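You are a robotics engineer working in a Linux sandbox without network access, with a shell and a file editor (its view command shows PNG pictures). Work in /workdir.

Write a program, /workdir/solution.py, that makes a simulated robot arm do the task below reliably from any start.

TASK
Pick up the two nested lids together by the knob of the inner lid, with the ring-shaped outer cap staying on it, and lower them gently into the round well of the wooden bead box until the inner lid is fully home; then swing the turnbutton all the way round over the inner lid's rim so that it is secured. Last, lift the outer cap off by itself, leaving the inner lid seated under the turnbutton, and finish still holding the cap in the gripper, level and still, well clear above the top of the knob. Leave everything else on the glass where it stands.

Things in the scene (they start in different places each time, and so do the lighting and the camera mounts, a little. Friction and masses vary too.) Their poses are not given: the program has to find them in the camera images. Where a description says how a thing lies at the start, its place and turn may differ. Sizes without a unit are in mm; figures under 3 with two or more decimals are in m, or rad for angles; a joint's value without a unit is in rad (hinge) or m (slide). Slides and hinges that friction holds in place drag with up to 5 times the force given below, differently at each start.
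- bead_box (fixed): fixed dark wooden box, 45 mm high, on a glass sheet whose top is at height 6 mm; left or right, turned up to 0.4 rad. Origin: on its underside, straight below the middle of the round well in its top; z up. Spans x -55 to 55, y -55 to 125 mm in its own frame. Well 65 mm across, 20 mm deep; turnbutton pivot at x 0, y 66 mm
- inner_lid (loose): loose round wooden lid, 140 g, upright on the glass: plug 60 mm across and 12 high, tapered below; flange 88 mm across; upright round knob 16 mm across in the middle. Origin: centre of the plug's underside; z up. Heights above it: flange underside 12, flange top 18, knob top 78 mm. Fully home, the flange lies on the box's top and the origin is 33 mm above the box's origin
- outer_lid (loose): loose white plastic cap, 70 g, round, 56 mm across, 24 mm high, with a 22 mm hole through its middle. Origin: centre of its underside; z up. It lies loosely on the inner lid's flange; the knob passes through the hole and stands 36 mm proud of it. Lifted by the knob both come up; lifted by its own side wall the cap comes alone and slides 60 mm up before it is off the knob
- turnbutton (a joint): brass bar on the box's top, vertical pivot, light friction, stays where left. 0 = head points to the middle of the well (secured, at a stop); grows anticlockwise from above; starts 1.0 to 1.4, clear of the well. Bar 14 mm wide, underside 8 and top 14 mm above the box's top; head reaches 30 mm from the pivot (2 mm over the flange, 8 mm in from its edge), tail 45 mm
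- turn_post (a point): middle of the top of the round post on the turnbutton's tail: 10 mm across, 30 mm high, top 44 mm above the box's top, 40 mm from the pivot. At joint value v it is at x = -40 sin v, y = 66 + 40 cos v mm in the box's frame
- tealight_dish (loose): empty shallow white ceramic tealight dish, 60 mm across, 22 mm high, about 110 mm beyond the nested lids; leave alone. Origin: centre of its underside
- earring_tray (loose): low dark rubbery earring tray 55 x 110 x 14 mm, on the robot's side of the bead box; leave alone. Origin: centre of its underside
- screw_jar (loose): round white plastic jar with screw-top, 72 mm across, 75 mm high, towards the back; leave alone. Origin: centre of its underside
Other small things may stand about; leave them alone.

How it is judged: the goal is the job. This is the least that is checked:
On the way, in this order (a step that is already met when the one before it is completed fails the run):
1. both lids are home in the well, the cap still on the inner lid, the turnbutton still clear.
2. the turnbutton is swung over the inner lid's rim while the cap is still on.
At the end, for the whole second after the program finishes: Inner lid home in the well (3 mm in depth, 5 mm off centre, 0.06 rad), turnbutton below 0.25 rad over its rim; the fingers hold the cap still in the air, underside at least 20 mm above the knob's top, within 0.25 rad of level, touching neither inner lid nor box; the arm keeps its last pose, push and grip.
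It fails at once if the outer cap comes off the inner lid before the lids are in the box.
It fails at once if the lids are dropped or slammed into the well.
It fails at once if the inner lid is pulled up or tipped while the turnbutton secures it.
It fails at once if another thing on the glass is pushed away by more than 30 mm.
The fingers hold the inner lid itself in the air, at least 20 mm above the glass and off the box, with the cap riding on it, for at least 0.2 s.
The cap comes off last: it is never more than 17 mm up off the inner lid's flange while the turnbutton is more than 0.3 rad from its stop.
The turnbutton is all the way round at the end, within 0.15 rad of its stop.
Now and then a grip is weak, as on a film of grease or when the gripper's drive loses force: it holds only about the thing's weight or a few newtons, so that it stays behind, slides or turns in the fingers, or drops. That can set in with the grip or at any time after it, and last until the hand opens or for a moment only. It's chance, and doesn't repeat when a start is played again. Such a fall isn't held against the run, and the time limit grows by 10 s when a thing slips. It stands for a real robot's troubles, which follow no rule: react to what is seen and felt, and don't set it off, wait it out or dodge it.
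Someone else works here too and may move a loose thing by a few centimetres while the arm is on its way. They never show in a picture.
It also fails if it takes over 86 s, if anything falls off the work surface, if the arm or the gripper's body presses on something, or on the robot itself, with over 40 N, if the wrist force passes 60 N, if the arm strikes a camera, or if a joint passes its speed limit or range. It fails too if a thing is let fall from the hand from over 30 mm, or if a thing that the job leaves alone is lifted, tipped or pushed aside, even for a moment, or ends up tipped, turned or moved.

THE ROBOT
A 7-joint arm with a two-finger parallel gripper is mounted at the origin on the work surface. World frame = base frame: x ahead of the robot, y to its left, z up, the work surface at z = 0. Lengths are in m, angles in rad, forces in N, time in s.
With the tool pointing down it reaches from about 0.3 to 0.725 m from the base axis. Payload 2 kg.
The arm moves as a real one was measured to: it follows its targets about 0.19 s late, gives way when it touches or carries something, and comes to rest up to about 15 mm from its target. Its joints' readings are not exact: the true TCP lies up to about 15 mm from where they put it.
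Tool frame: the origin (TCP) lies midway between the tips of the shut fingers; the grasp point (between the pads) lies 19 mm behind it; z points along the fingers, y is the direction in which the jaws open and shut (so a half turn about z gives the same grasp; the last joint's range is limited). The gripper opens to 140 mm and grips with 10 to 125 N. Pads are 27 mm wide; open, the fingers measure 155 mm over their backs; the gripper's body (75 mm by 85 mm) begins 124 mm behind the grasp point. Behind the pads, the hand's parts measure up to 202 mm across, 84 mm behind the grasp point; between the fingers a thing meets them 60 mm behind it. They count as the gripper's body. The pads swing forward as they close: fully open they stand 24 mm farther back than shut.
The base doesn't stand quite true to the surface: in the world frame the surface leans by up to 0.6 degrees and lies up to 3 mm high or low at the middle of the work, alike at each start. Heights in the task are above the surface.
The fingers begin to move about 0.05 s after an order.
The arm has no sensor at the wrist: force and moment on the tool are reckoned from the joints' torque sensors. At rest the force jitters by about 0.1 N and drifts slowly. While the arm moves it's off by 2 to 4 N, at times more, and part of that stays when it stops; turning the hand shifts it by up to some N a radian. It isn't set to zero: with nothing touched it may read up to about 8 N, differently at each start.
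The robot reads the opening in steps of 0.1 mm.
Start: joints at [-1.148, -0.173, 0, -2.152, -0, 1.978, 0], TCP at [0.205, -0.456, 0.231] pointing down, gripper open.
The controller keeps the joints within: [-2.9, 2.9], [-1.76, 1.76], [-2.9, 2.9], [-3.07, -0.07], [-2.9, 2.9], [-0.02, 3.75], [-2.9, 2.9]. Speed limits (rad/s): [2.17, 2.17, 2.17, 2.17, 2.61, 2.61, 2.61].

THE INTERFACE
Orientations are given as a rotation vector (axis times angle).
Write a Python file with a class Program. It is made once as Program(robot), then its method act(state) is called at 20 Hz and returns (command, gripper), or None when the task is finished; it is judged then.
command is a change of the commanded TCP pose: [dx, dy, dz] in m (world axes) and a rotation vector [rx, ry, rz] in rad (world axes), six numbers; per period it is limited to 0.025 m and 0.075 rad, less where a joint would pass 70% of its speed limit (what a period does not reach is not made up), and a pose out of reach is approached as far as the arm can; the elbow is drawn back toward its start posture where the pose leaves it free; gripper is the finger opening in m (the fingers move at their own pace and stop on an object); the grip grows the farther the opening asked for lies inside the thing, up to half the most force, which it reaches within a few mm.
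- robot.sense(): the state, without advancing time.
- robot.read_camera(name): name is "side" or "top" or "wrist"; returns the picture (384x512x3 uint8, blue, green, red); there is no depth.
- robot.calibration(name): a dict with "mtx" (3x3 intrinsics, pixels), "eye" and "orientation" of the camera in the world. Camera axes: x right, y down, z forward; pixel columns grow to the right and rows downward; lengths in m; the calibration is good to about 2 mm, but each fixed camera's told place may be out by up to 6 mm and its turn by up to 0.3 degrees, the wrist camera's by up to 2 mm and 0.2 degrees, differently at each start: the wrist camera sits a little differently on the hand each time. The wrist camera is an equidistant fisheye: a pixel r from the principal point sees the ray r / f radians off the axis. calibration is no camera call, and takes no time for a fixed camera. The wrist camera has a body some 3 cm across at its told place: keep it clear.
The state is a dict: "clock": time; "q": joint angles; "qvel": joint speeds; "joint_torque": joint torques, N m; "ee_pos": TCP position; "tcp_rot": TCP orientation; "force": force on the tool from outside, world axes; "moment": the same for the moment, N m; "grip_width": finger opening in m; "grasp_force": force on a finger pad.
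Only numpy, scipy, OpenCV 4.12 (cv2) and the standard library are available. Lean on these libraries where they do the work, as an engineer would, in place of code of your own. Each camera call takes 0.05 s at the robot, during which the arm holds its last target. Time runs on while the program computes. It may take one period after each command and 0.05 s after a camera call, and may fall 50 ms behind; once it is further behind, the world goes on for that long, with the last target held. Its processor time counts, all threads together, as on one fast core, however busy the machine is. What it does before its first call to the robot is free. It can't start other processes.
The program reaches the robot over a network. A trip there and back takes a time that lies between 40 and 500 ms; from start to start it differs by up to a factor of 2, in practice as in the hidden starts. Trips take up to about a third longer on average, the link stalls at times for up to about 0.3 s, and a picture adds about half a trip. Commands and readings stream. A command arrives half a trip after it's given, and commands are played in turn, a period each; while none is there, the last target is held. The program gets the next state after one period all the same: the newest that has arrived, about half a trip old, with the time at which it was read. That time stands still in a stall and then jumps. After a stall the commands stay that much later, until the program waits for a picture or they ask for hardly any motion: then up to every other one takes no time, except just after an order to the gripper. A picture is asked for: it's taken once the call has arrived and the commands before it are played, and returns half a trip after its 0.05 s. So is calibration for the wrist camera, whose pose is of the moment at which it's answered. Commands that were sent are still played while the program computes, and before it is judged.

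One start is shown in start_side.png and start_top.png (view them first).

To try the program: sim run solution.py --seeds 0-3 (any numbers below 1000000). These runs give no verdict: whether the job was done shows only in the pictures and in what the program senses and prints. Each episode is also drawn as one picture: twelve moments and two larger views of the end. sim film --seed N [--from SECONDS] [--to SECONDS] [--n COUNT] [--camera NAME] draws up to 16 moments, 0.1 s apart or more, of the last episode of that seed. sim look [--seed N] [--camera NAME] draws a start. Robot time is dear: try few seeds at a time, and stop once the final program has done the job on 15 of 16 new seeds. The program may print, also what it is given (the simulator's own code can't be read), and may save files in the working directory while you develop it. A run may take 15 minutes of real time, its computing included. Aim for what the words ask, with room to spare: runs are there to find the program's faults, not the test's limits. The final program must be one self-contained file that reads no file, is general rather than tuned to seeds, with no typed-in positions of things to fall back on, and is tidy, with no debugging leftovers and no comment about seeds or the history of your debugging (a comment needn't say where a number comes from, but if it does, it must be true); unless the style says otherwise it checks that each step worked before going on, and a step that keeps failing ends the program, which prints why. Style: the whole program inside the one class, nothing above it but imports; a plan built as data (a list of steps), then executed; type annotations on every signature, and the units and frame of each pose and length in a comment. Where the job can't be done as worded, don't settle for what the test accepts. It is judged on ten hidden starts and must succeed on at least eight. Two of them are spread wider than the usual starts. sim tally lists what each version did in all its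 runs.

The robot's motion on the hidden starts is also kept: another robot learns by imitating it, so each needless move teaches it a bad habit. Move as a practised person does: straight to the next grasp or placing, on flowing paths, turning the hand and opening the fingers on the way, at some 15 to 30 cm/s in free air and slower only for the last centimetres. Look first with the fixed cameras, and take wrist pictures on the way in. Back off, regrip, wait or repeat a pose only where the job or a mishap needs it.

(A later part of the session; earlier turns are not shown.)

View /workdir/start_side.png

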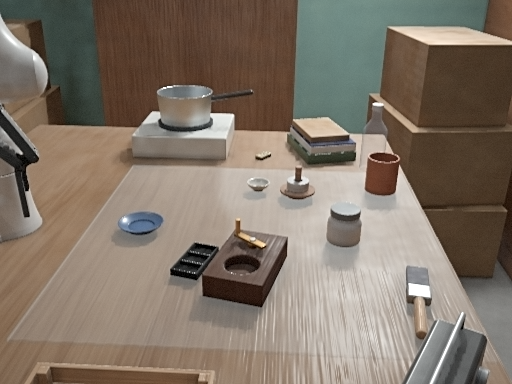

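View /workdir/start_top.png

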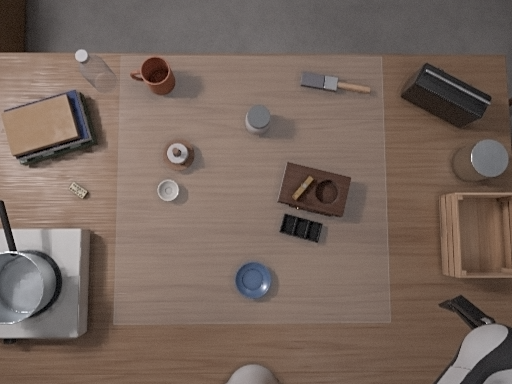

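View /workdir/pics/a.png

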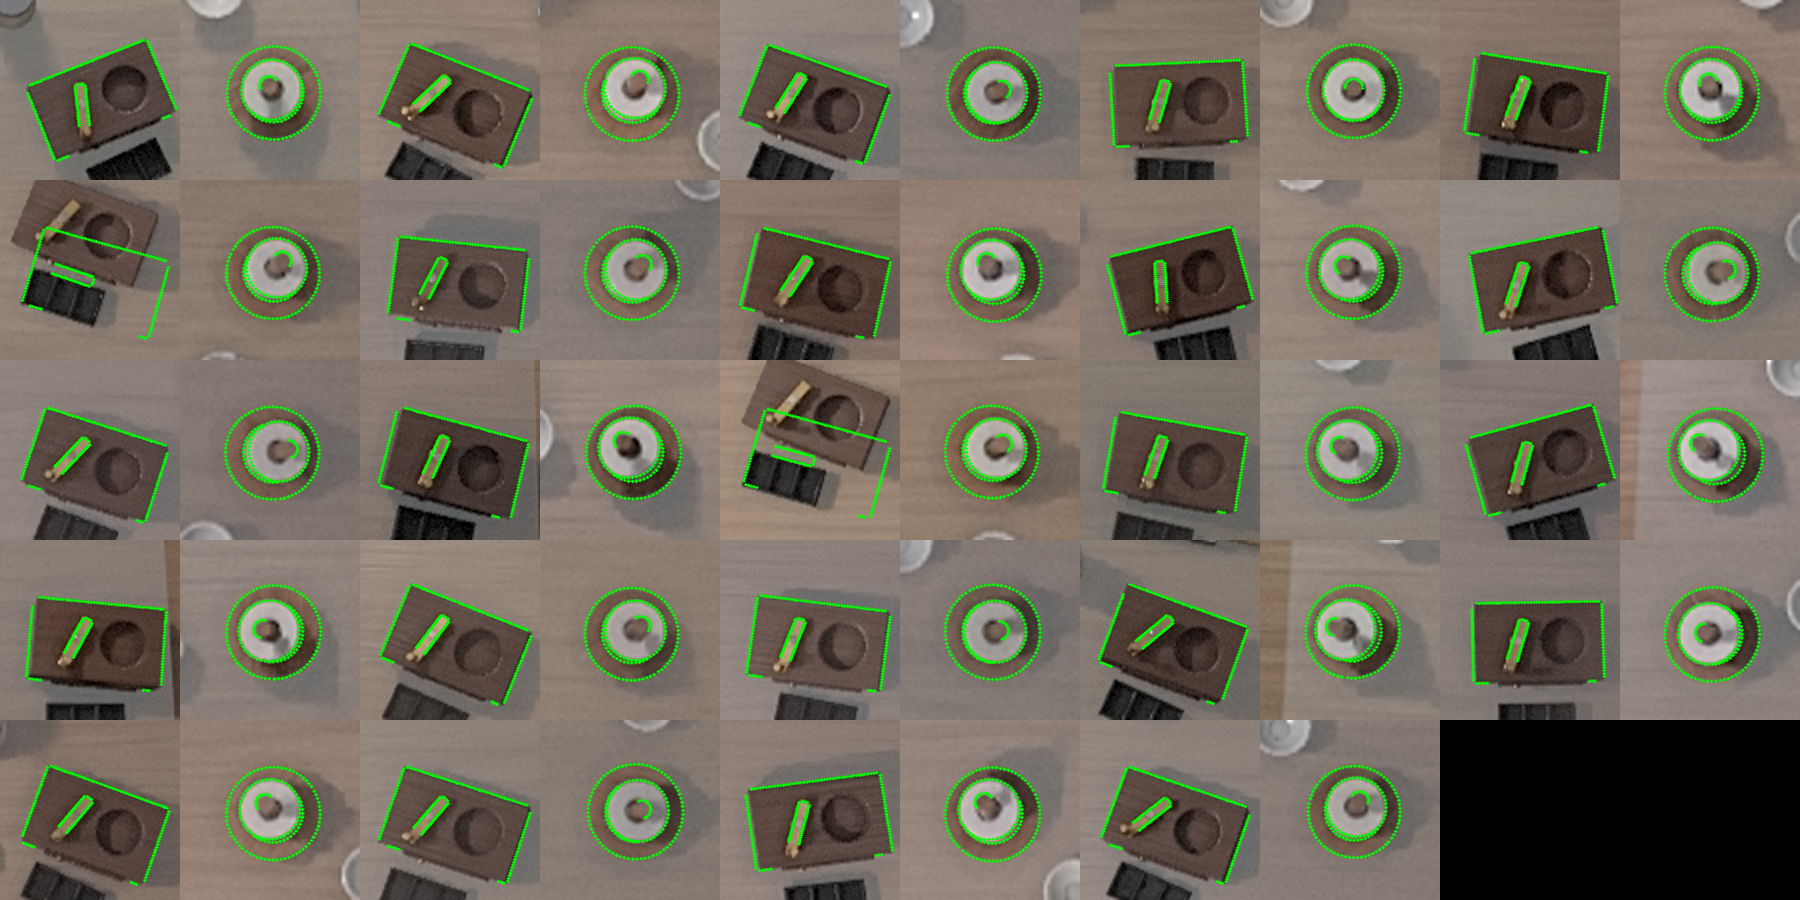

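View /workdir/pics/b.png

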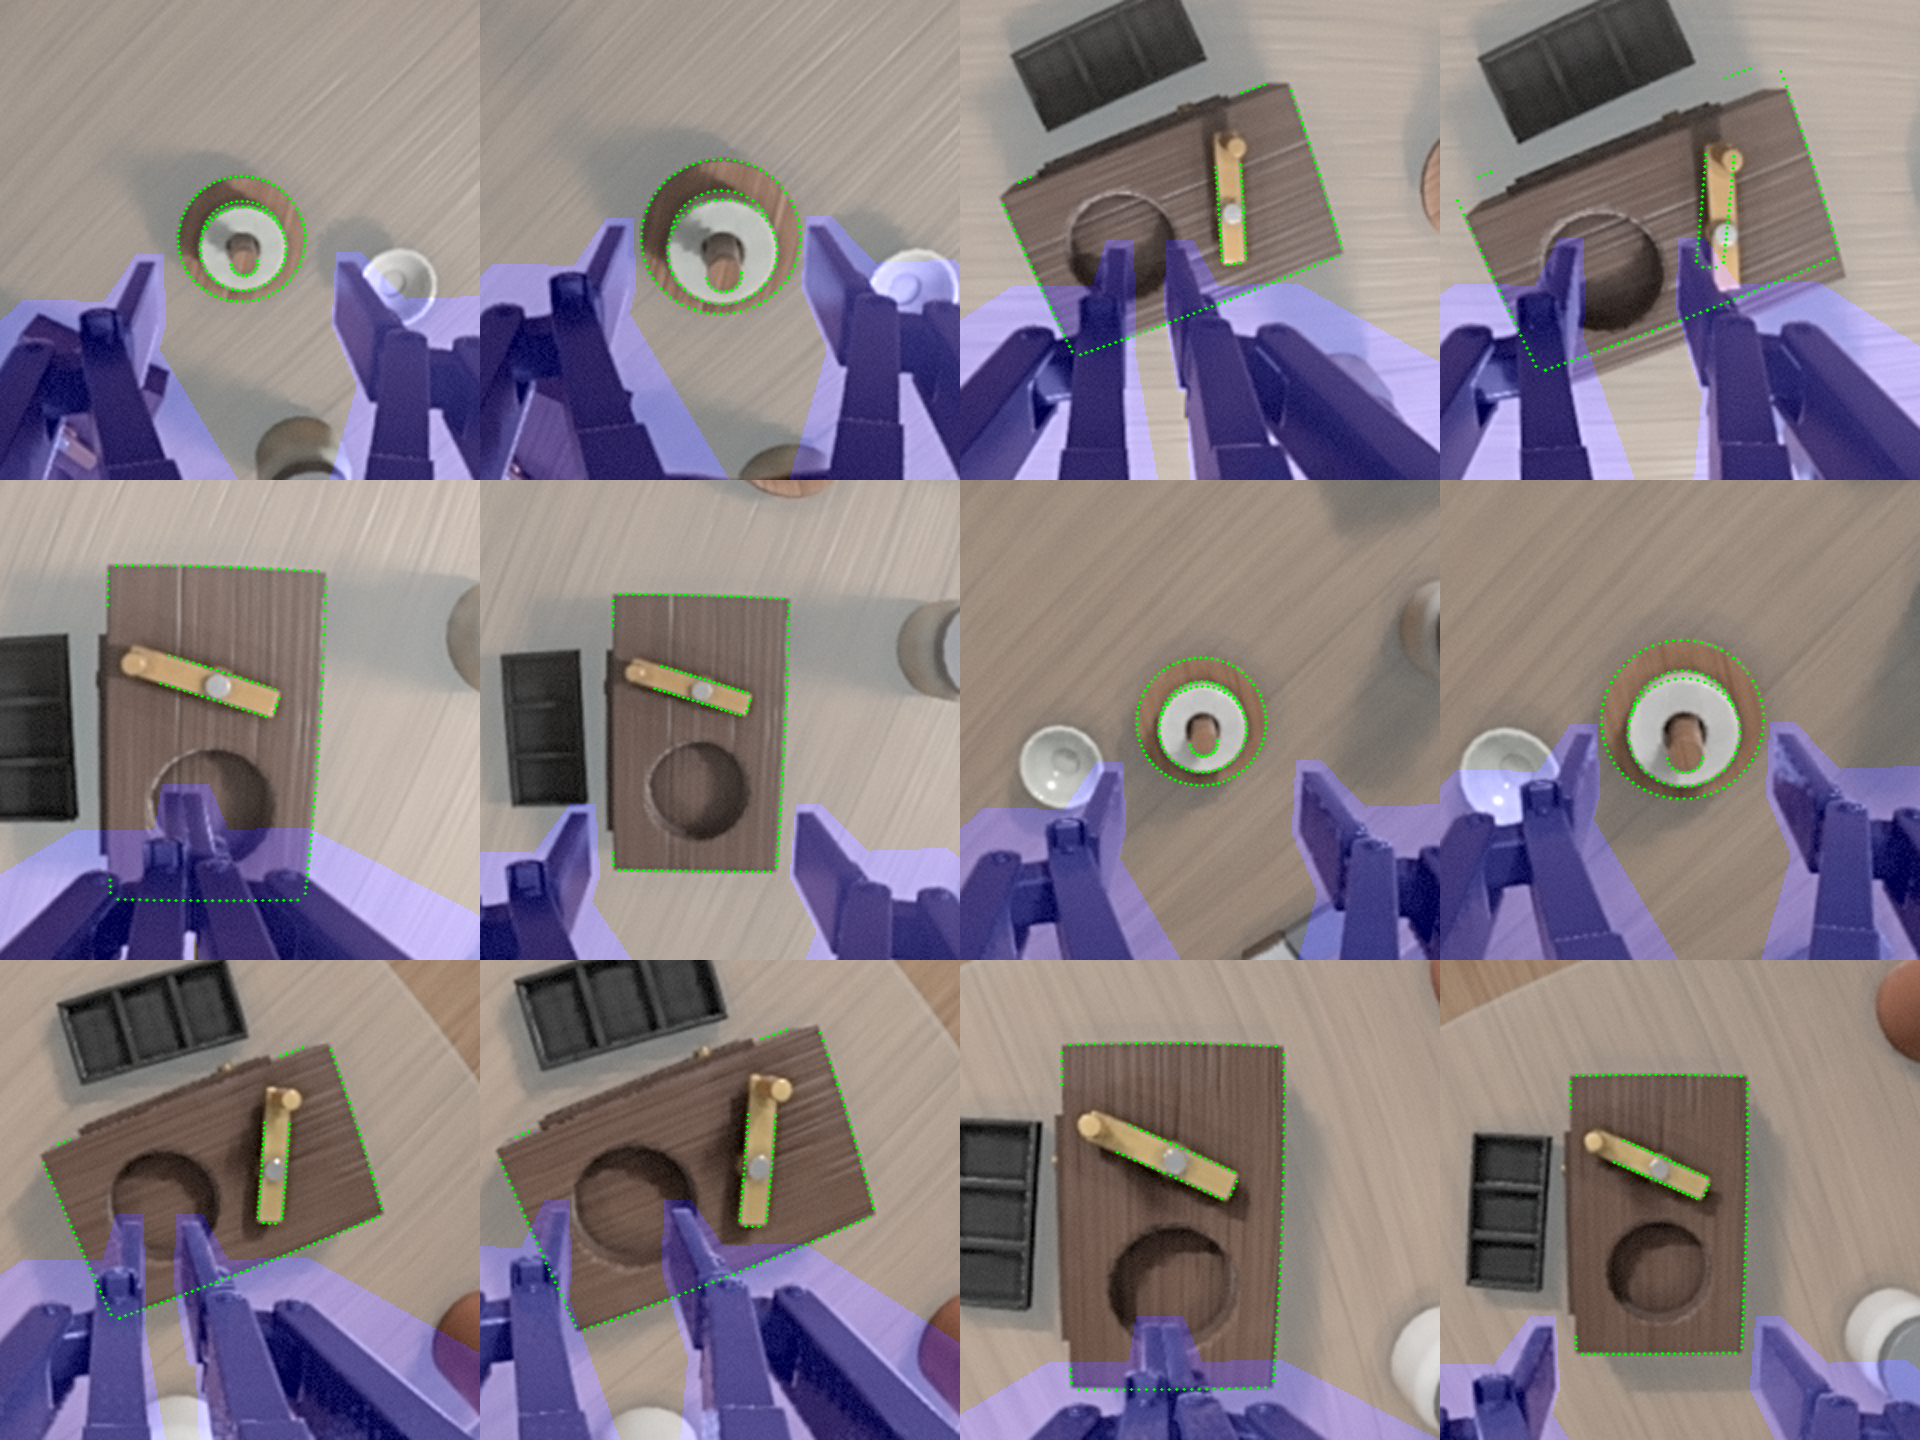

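```bash
cd /workdir; python3 - <<'E'
s=open('solution.py').read()
a=s.index("        layers = np.dstack([layers[..., 1]");b=s.index("    def _fit_lid(")
s=s[:a]+'''        seen = layers[..., 2]
        glass = np.median(layers[seen > 0.99][:, 0])
        darker = np.minimum(glass * seen - layers[..., 0], 0.4)     # black counts no more than brown
        layers = np.dstack([darker + 3 * layers[..., 1], seen])
        near = (np.abs(points[..., :2] - middle[:2]) <= reach).all(axis=-1)
        cells = 0.003 * np.arange(-50, 51)
        scores = []
        for yaw in yaws:
            x = cells[:, None] * np.cos(yaw) + cells * np.sin(yaw)
            y = cells * np.cos(yaw) - cells[:, None] * np.sin(yaw)
            outside = np.maximum(abs(x) - self.BOX_X, abs(y - np.mean(self.BOX_Y)) - np.ptp(self.BOX_Y) / 2)
            scores.append(self._mean_over(layers, (outside < 0) & (outside > -0.009))[..., 0]
                          - self._mean_over(layers, (outside > 0) & (outside < 0.009))[..., 0])
        scores = np.nan_to_num(scores) * near
        for _ in range(4):
            turn, row, column = np.unravel_index(scores.argmax(), scores.shape)
            box = self._fit_box(view, np.r_[points[row, column], 0.0, 0.0, yaws[turn], 0.0])
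            if box is not None:
                return box
            scores[:, np.linalg.norm(points - points[row, column], axis=-1) < 0.01] = 0.0
        return None

'''+s[b:]
s=s.replace("""spread, start=pose)
        return pose if support > 0.5""","""spread, start=pose)
        return pose if support > 0.65""")
s=s.replace("miss = gap - np.median(gap) * 0","miss = gap")
s=s.replace("(0.04, 0.04), [self.box[5]]","(0.05, 0.05), [self.box[5]]")
s=s.replace("""            shift = np.linalg.norm(lid[:2] - self.lid[:2])
            self.lid = lid
            if shift < 0.04:
""","""            shift = lid[:3] - self.lid[:3]
            if not self.wrist_has_looked:
                # Top camera and joint readings disagree alike at the box, unless the lids were moved.
                self.box[:3] += shift if np.hypot(*shift[:2]) < 0.026 else shift * self.UP
            self.lid, self.wrist_has_looked = lid, True
            if np.hypot(*shift[:2]) < 0.04:
""")
s=s.replace("""
        wrist = robot.calibration""","""        self.wrist_has_looked = False

        wrist = robot.calibration""")
open('solution.py','w').write(s)
E
cat > dev/tail.py <<'E'


import pickle, time
Base = Program
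class Program(Base):
    def __init__(s, robot):
        s.log=[];s.pics=[];s.M=[];s.tag='';outer=s
        class Rb:
            sense=staticmethod(robot.sense);calibration=staticmethod(robot.calibration)
            def read_camera(_,n):
                a=outer.state;im=robot.read_camera(n);outer.pics.append(dict(tag=outer.tag,cam=n,im=im,a=a,b=robot.sense(),box=outer.box.copy(),lid=outer.lid.copy(),M=[]));return im
        super().__init__(Rb());s.st0=s.state
        def wrap(n,f):
            def g():
                s.tag=n;r=yield from f()
                print('%5.1f %-10s'%(s.state['clock'],n),'lid',np.round(s.lid*1e3,1).tolist(),'box',np.round(s.box*1e3,1).tolist(),'w %.1f f %.0f'%(s.state['grip_width']*1e3,s.state['grasp_force'])) if VERB else 0
                return r
            return g
        s.plan=[(p[0],wrap(p[0],p[1]))+tuple(p[2:]) for p in s.plan];s.n=0;s.fired=0
    def _look(s,n):
        v=super()._look(n);s.pics[-1]['view']={k:getattr(v,k) for k in ('eye','axes','mtx','tcp','tool') if hasattr(v,k)};return v
    def _match(s,view,model,*a,**k):
        pose,sup=super()._match(view,model,*a,**k);s.pics[-1]['M'].append((s._project(view,model(pose)[:,0]),pose,sup));return pose,sup
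    def act(s,st):
        r=super().act(st)
        if r is None:
            im={n:s.robot.read_camera(n) for n in ['side']} if ENDPIC else 0
            pickle.dump((s.log,s.pics),open('/workdir/d/%s_%d.pkl'%(NAME,time.time_ns()),'wb'));return None
        if FAULT and s.fired<FAULT[2] and s.tag==FAULT[0]:
            s.n+=1
            if s.n>FAULT[1]: s.fired+=1;r=(r[0],r[1]+.012)
        s.log.append((st,s.target[0].copy(),s.target[1].as_rotvec(),r[1],s.position.copy(),s.rotation.as_rotvec(),s.tag,s.trim.copy()))
        return r
E
cat > dev/go.sh <<'E'
#!/bin/bash
# name seeds [verbose] [fault]
cd /workdir; (cat solution.py; echo "NAME='$1';VERB=${3:-1};ENDPIC=0;FAULT=${4:-None}"; cat dev/tail.py) > dev/logged.py; sim run dev/logged.py --seeds $2
E
chmod +x dev/go.sh; cd dev; python3 t1.py | cut -c1-130 | tail -40 | awk 'NR==6||NR==13||NR>24'; ./go.sh r1 0-1
```

```text
[ 0.5915  0.1193  0.0499  0.0001 -0.0002 -0.3379  1.1925] [ 0.6363 -0.1671  0.0051] [1.   0.91] 0.24
[ 0.5984  0.1577  0.0505 -0.      0.     -0.3738  1.2337] [ 0.5637 -0.1957  0.0056] [1.   0.94 0.15] 0.223
top [ 0.5791 -0.1451  0.0498 -0.0003 -0.0002  0.3602  1.2891] [ 0.5505  0.1034  0.0048  0.0001 -0.0003 -0.      0.    ]
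l1 [ 0.5669  0.0874  0.0077 -0.0183 -0.0311  0.0005 -0.    ] [0.9] 0.013
l2 [ 0.5656  0.0897  0.0085 -0.0141 -0.0271  0.0004  0.    ] [0.95] 0.013
b1 [ 0.5942 -0.1626  0.0571 -0.018  -0.0023  0.3487  1.2885] [0.89 0.91] 0.019
b2 [ 0.5941 -0.162   0.0568 -0.0096 -0.0017  0.3496  1.2788] [1.   0.98] 0.019
b3 [ 0.5927 -0.1611  0.0542 -0.0055  0.002   0.3537  1.282 ] [0.84 0.88] 0.017
b4 [ 0.5918 -0.1637  0.0573 -0.0243 -0.0063  0.3443  1.2886] [0.9  0.92] 0.018
top [ 0.6095  0.1619  0.0502  0.0001 -0.0002 -0.3895  1.1538] [ 0.6754 -0.1286  0.0056 -0.0002 -0.0004 -0.0001  0.0001]
l1 [ 0.6827 -0.1392  0.0095 -0.0288 -0.0281 -0.      0.0004] [0.93] 0.013
l2 [ 0.6814 -0.1367  0.0105 -0.0212 -0.0216 -0.      0.0004] [0.91] 0.012
b1 [ 0.6168  0.1573  0.0558 -0.0014 -0.0125 -0.3976  1.1523] [0.94 0.94] 0.017
b2 [ 0.6163  0.1584  0.0558  0.0008 -0.0124 -0.3947  1.1536] [0.96 0.97] 0.018
b3 [ 0.6148  0.1581  0.0574 -0.0014 -0.0043 -0.3986  1.1495] [1.   0.98] 0.018
b4 [ 0.6158  0.1566  0.0568 -0.0009 -0.0097 -0.402   1.1502] [1.   0.99] 0.019
seed 0: ran (20.42 s, 0.24 s of it while the program computed)
  peaks (forces smoothed over 0.04 s; joint_speed as a share of its limit): {'wrist_N': 8.45, 'joint_speed': 0.32}
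  printed:
      0.1 survey     lid [675.2, -128.4, 5.7, -0.2, -0.4, -0.1, 0.1] box [609.5, 161.9, 50.2, 0.1, -0.2, -390.0, 1157.4] w 140.0 f 0
      3.3 reach lids lid [682.2, -137.4, 8.0, -27.4, -14.6, -0.1, 0.5] box [616.5, 152.9, 52.5, 0.1, -0.2, -390.0, 1157.4] w 70.0 f 0
      4.4 grip knob  lid [682.2, -137.4, 8.0, -27.4, -14.6, -0.1, 0.5] box [616.5, 152.9, 52.5, 0.1, -0.2, -390.0, 1157.4] w 13.0 f 61
      6.8 carry      lid [614.8, 153.6, 92.0, -159.1, -2.7, -0.4, -0.3] box [615.6, 156.4, 53.9, -2.2, -2.7, -401.5, 1155.2] w 12.8 f 61
      8.4 seat       lid [614.8, 153.6, 92.0, -159.1, -2.7, -0.4, -0.3] box [615.6, 156.4, 53.9, -2.2, -2.7, -401.5, 1155.2] w 12.8 f 61
      8.7 release    lid [617.1, 157.1, 42.7, -26.1, -22.2, -0.2, 1.2] box [614.9, 159.0, 57.9, 0.2, -7.0, -397.8, 1151.1] w 41.9 f 0
     11.2 swing      lid [617.1, 157.1, 42.7, -26.1, -22.2, -0.2, 1.2] box [614.9, 159.0, 57.9, 0.2, -7.0, -397.8, 1151.1] w 14.0 f 2
     12.5 reach cap  lid [614.4, 155.4, 38.7, -33.0, -12.7, 0.1, 1.3] box [612.7, 157.8, 53.4, -5.4, -16.9, -397.6, 87.7] w 90.0 f 0
     13.1 grip cap   lid [614.4, 155.4, 38.7, -33.0, -12.7, 0.1, 1.3] box [612.7, 157.8, 53.4, -5.4, -16.9, -397.6, 87.7] w 52.2 f 62
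    13.1 s, grip cap: the fingers closed to 52 mm
     13.6 reach cap  lid [615.2, 157.5, 41.9, -31.1, -10.6, -1.2, 1.5] box [613.7, 159.7, 56.7, -3.8, -16.3, -397.4, 92.3] w 90.0 f 0
    13.6 s, reach cap: the turnbutton is 0.09 rad from its stop
     15.3 swing      lid [615.2, 157.5, 41.9, -31.1, -10.6, -1.2, 1.5] box [613.7, 159.7, 56.7, -3.8, -16.3, -397.4, 92.3] w 14.0 f 1
     16.6 reach cap  lid [614.5, 155.7, 39.3, -35.6, -14.1, -1.5, 1.5] box [612.7, 158.2, 53.8, -5.5, -17.7, -397.6, 49.4] w 90.0 f 0
     17.1 grip cap   lid [614.5, 155.7, 39.3, -35.6, -14.1, -1.5, 1.5] box [612.7, 158.2, 53.8, -5.5, -17.7, -397.6, 49.4] w 52.2 f 61
    17.1 s, grip cap: the fingers closed to 52 mm
     17.6 reach cap  lid [615.0, 157.5, 41.8, -27.4, -7.9, -1.1, 1.0] box [613.5, 159.8, 56.8, -4.1, -16.9, -397.3, 48.8] w 90.0 f 0
     18.2 grip cap   lid [615.0, 157.5, 41.8, -27.4, -7.9, -1.1, 1.0] box [613.5, 159.8, 56.8, -4.1, -16.9, -397.3, 48.8] w 52.1 f 59
    18.2 s, grip cap: the fingers closed to 52 mm
     18.6 reach cap  lid [615.8, 157.6, 42.4, -31.8, -15.6, 0.1, 0.9] box [613.7, 159.9, 57.0, -4.9, -18.4, -397.9, 46.4] w 90.0 f 0
     19.0 grip cap   lid [615.8, 157.6, 42.4, -31.8, -15.6, 0.1, 0.9] box [613.7, 159.9, 57.0, -4.9, -18.4, -397.9, 46.4] w 52.1 f 58
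    19.0 s, grip cap: the fingers closed to 52 mm
    Giving up: 'grip cap' keeps failing (the fingers closed to 52 mm).
seed 1: ran (19.53 s, 0.22 s of it while the program computed)
  peaks (forces smoothed over 0.04 s; joint_speed as a share of its limit): {'wrist_N': 9.78, 'joint_speed': 0.28}
  printed:
      0.1 survey     lid [550.4, 103.4, 4.7, 0.1, -0.3, -0.0, 0.0] box [579.1, -145.1, 49.8, -0.3, -0.2, 360.1, 1289.9] w 140.0 f 0
      3.6 reach lids lid [566.7, 92.7, 6.1, -11.5, -24.8, 0.3, 0.0] box [595.3, -155.7, 51.2, -0.3, -0.2, 360.1, 1289.9] w 70.0 f 0
      4.7 grip knob  lid [566.7, 92.7, 6.1, -11.5, -24.8, 0.3, 0.0] box [595.3, -155.7, 51.2, -0.3, -0.2, 360.1, 1289.9] w 12.9 f 61
      6.9 carry      lid [593.3, -161.4, 97.3, -26.6, -20.0, 0.9, -0.6] box [593.0, -160.9, 51.3, -12.7, -1.2, 349.0, 1287.4] w 12.9 f 61
      8.5 seat       lid [593.3, -161.4, 97.3, -26.6, -20.0, 0.9, -0.6] box [593.0, -160.9, 51.3, -12.7, -1.2, 349.0, 1287.4] w 12.9 f 61
    8.5 s, seat: the lid stopped 6 mm above its seat
     10.1 carry      lid [590.5, -161.4, 93.4, -24.6, -14.0, 0.9, -0.5] box [592.5, -162.0, 50.7, -10.5, 1.2, 349.8, 1286.3] w 12.9 f 61
     11.7 seat       lid [590.5, -161.4, 93.4, -24.6, -14.0, 0.9, -0.5] box [592.5, -162.0, 50.7, -10.5, 1.2, 349.8, 1286.3] w 12.9 f 62
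    11.7 s, seat: the lid stopped 7 mm above its seat
     13.3 carry      lid [589.7, -162.9, 90.8, -23.7, -12.9, 1.0, -0.6] box [592.5, -162.0, 50.4, -11.9, 0.4, 348.7, 1286.6] w 12.9 f 61
     14.9 seat       lid [589.7, -162.9, 90.8, -23.7, -12.9, 1.0, -0.6] box [592.5, -162.0, 50.4, -11.9, 0.4, 348.7, 1286.6] w 12.9 f 62
    14.9 s, seat: the lid stopped 7 mm above its seat
     16.5 carry      lid [589.7, -162.0, 90.1, -26.4, -11.8, 1.3, -0.3] box [592.6, -161.9, 50.3, -11.9, 1.0, 350.0, 1287.5] w 12.9 f 61
     18.1 seat       lid [589.7, -162.0, 90.1, -26.4, -11.8, 1.3, -0.3] box [592.6, -161.9, 50.3, -11.9, 1.0, 350.0, 1287.5] w 12.9 f 62
    18.1 s, seat: the lid stopped 8 mm above its seat
    Giving up: 'seat' keeps failing (the lid stopped 8 mm above its seat).
seed 0 drawn, picture: /workdir/pics/film_28_0.png
seed 1 drawn, picture: /workdir/pics/film_28_1.png
2 run
```

```bash
cd /workdir/dev; cat > show.py <<'E'
from off import *
F=[f for a in sys.argv[1].split(',') for f in sorted(glob.glob('../d/%s_*'%a))]
if len(sys.argv)>2: F=[F[int(i)] for i in sys.argv[2].split(',')]
ims=[];ser=[]
for f in F:
    log,pics=pickle.load(open(f,'rb'));row=[]
    for p in pics[1:7]:
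        M=p['M'];pts=[max(M,key=lambda m:m[2])[0]] if p['tag']=='reach lids' and M else [m[0] for m in M[:1]+M[2:][-1:]]
        o=draw(p['im'],None,pts,c=(265,185),h=110,k=2) ;cv2.putText(o,p['tag']+' '+str(np.round([m[2] for m in M],2)),(3,14),0,.5,(0,255,255));row.append(o)
    ims+=(row+[row[0]*0]*5)[:5]
    t=np.array([l[0]['clock'] for l in log]);ee=np.array([l[0]['ee_pos'] for l in log]);ref=np.array([l[4] for l in log])
    E=[]
    for i in range(len(t)):
        tt=t[i]-np.linspace(.15,.7,200);e=ee[i]-np.stack([np.interp(tt,t,c) for c in ref.T],1);E.append(e[np.linalg.norm(e,axis=1).argmin()])
    ser+=[('speed, z',t,np.c_[np.r_[0,np.linalg.norm(np.diff(ee,axis=0),axis=1)/np.maximum(np.diff(t),.01)],ee[:,2],[l[0]['grip_width'] for l in log]]),('err mm',t,np.clip(np.array(E)*1e3,-8,8)),('trim',t,[l[7][:3]*1e3 for l in log]),('F',t,[l[0]['force']-log[0][0]['force'] for l in log])]
cv2.imwrite('../pics/a.png',grid(ims,5));plot(ser[:12],'../pics/b.png',h=170)
E
python3 show.py r1
```

View /workdir/pics/a.png

View /workdir/pics/b.png

View /workdir/pics/film_28_0.png

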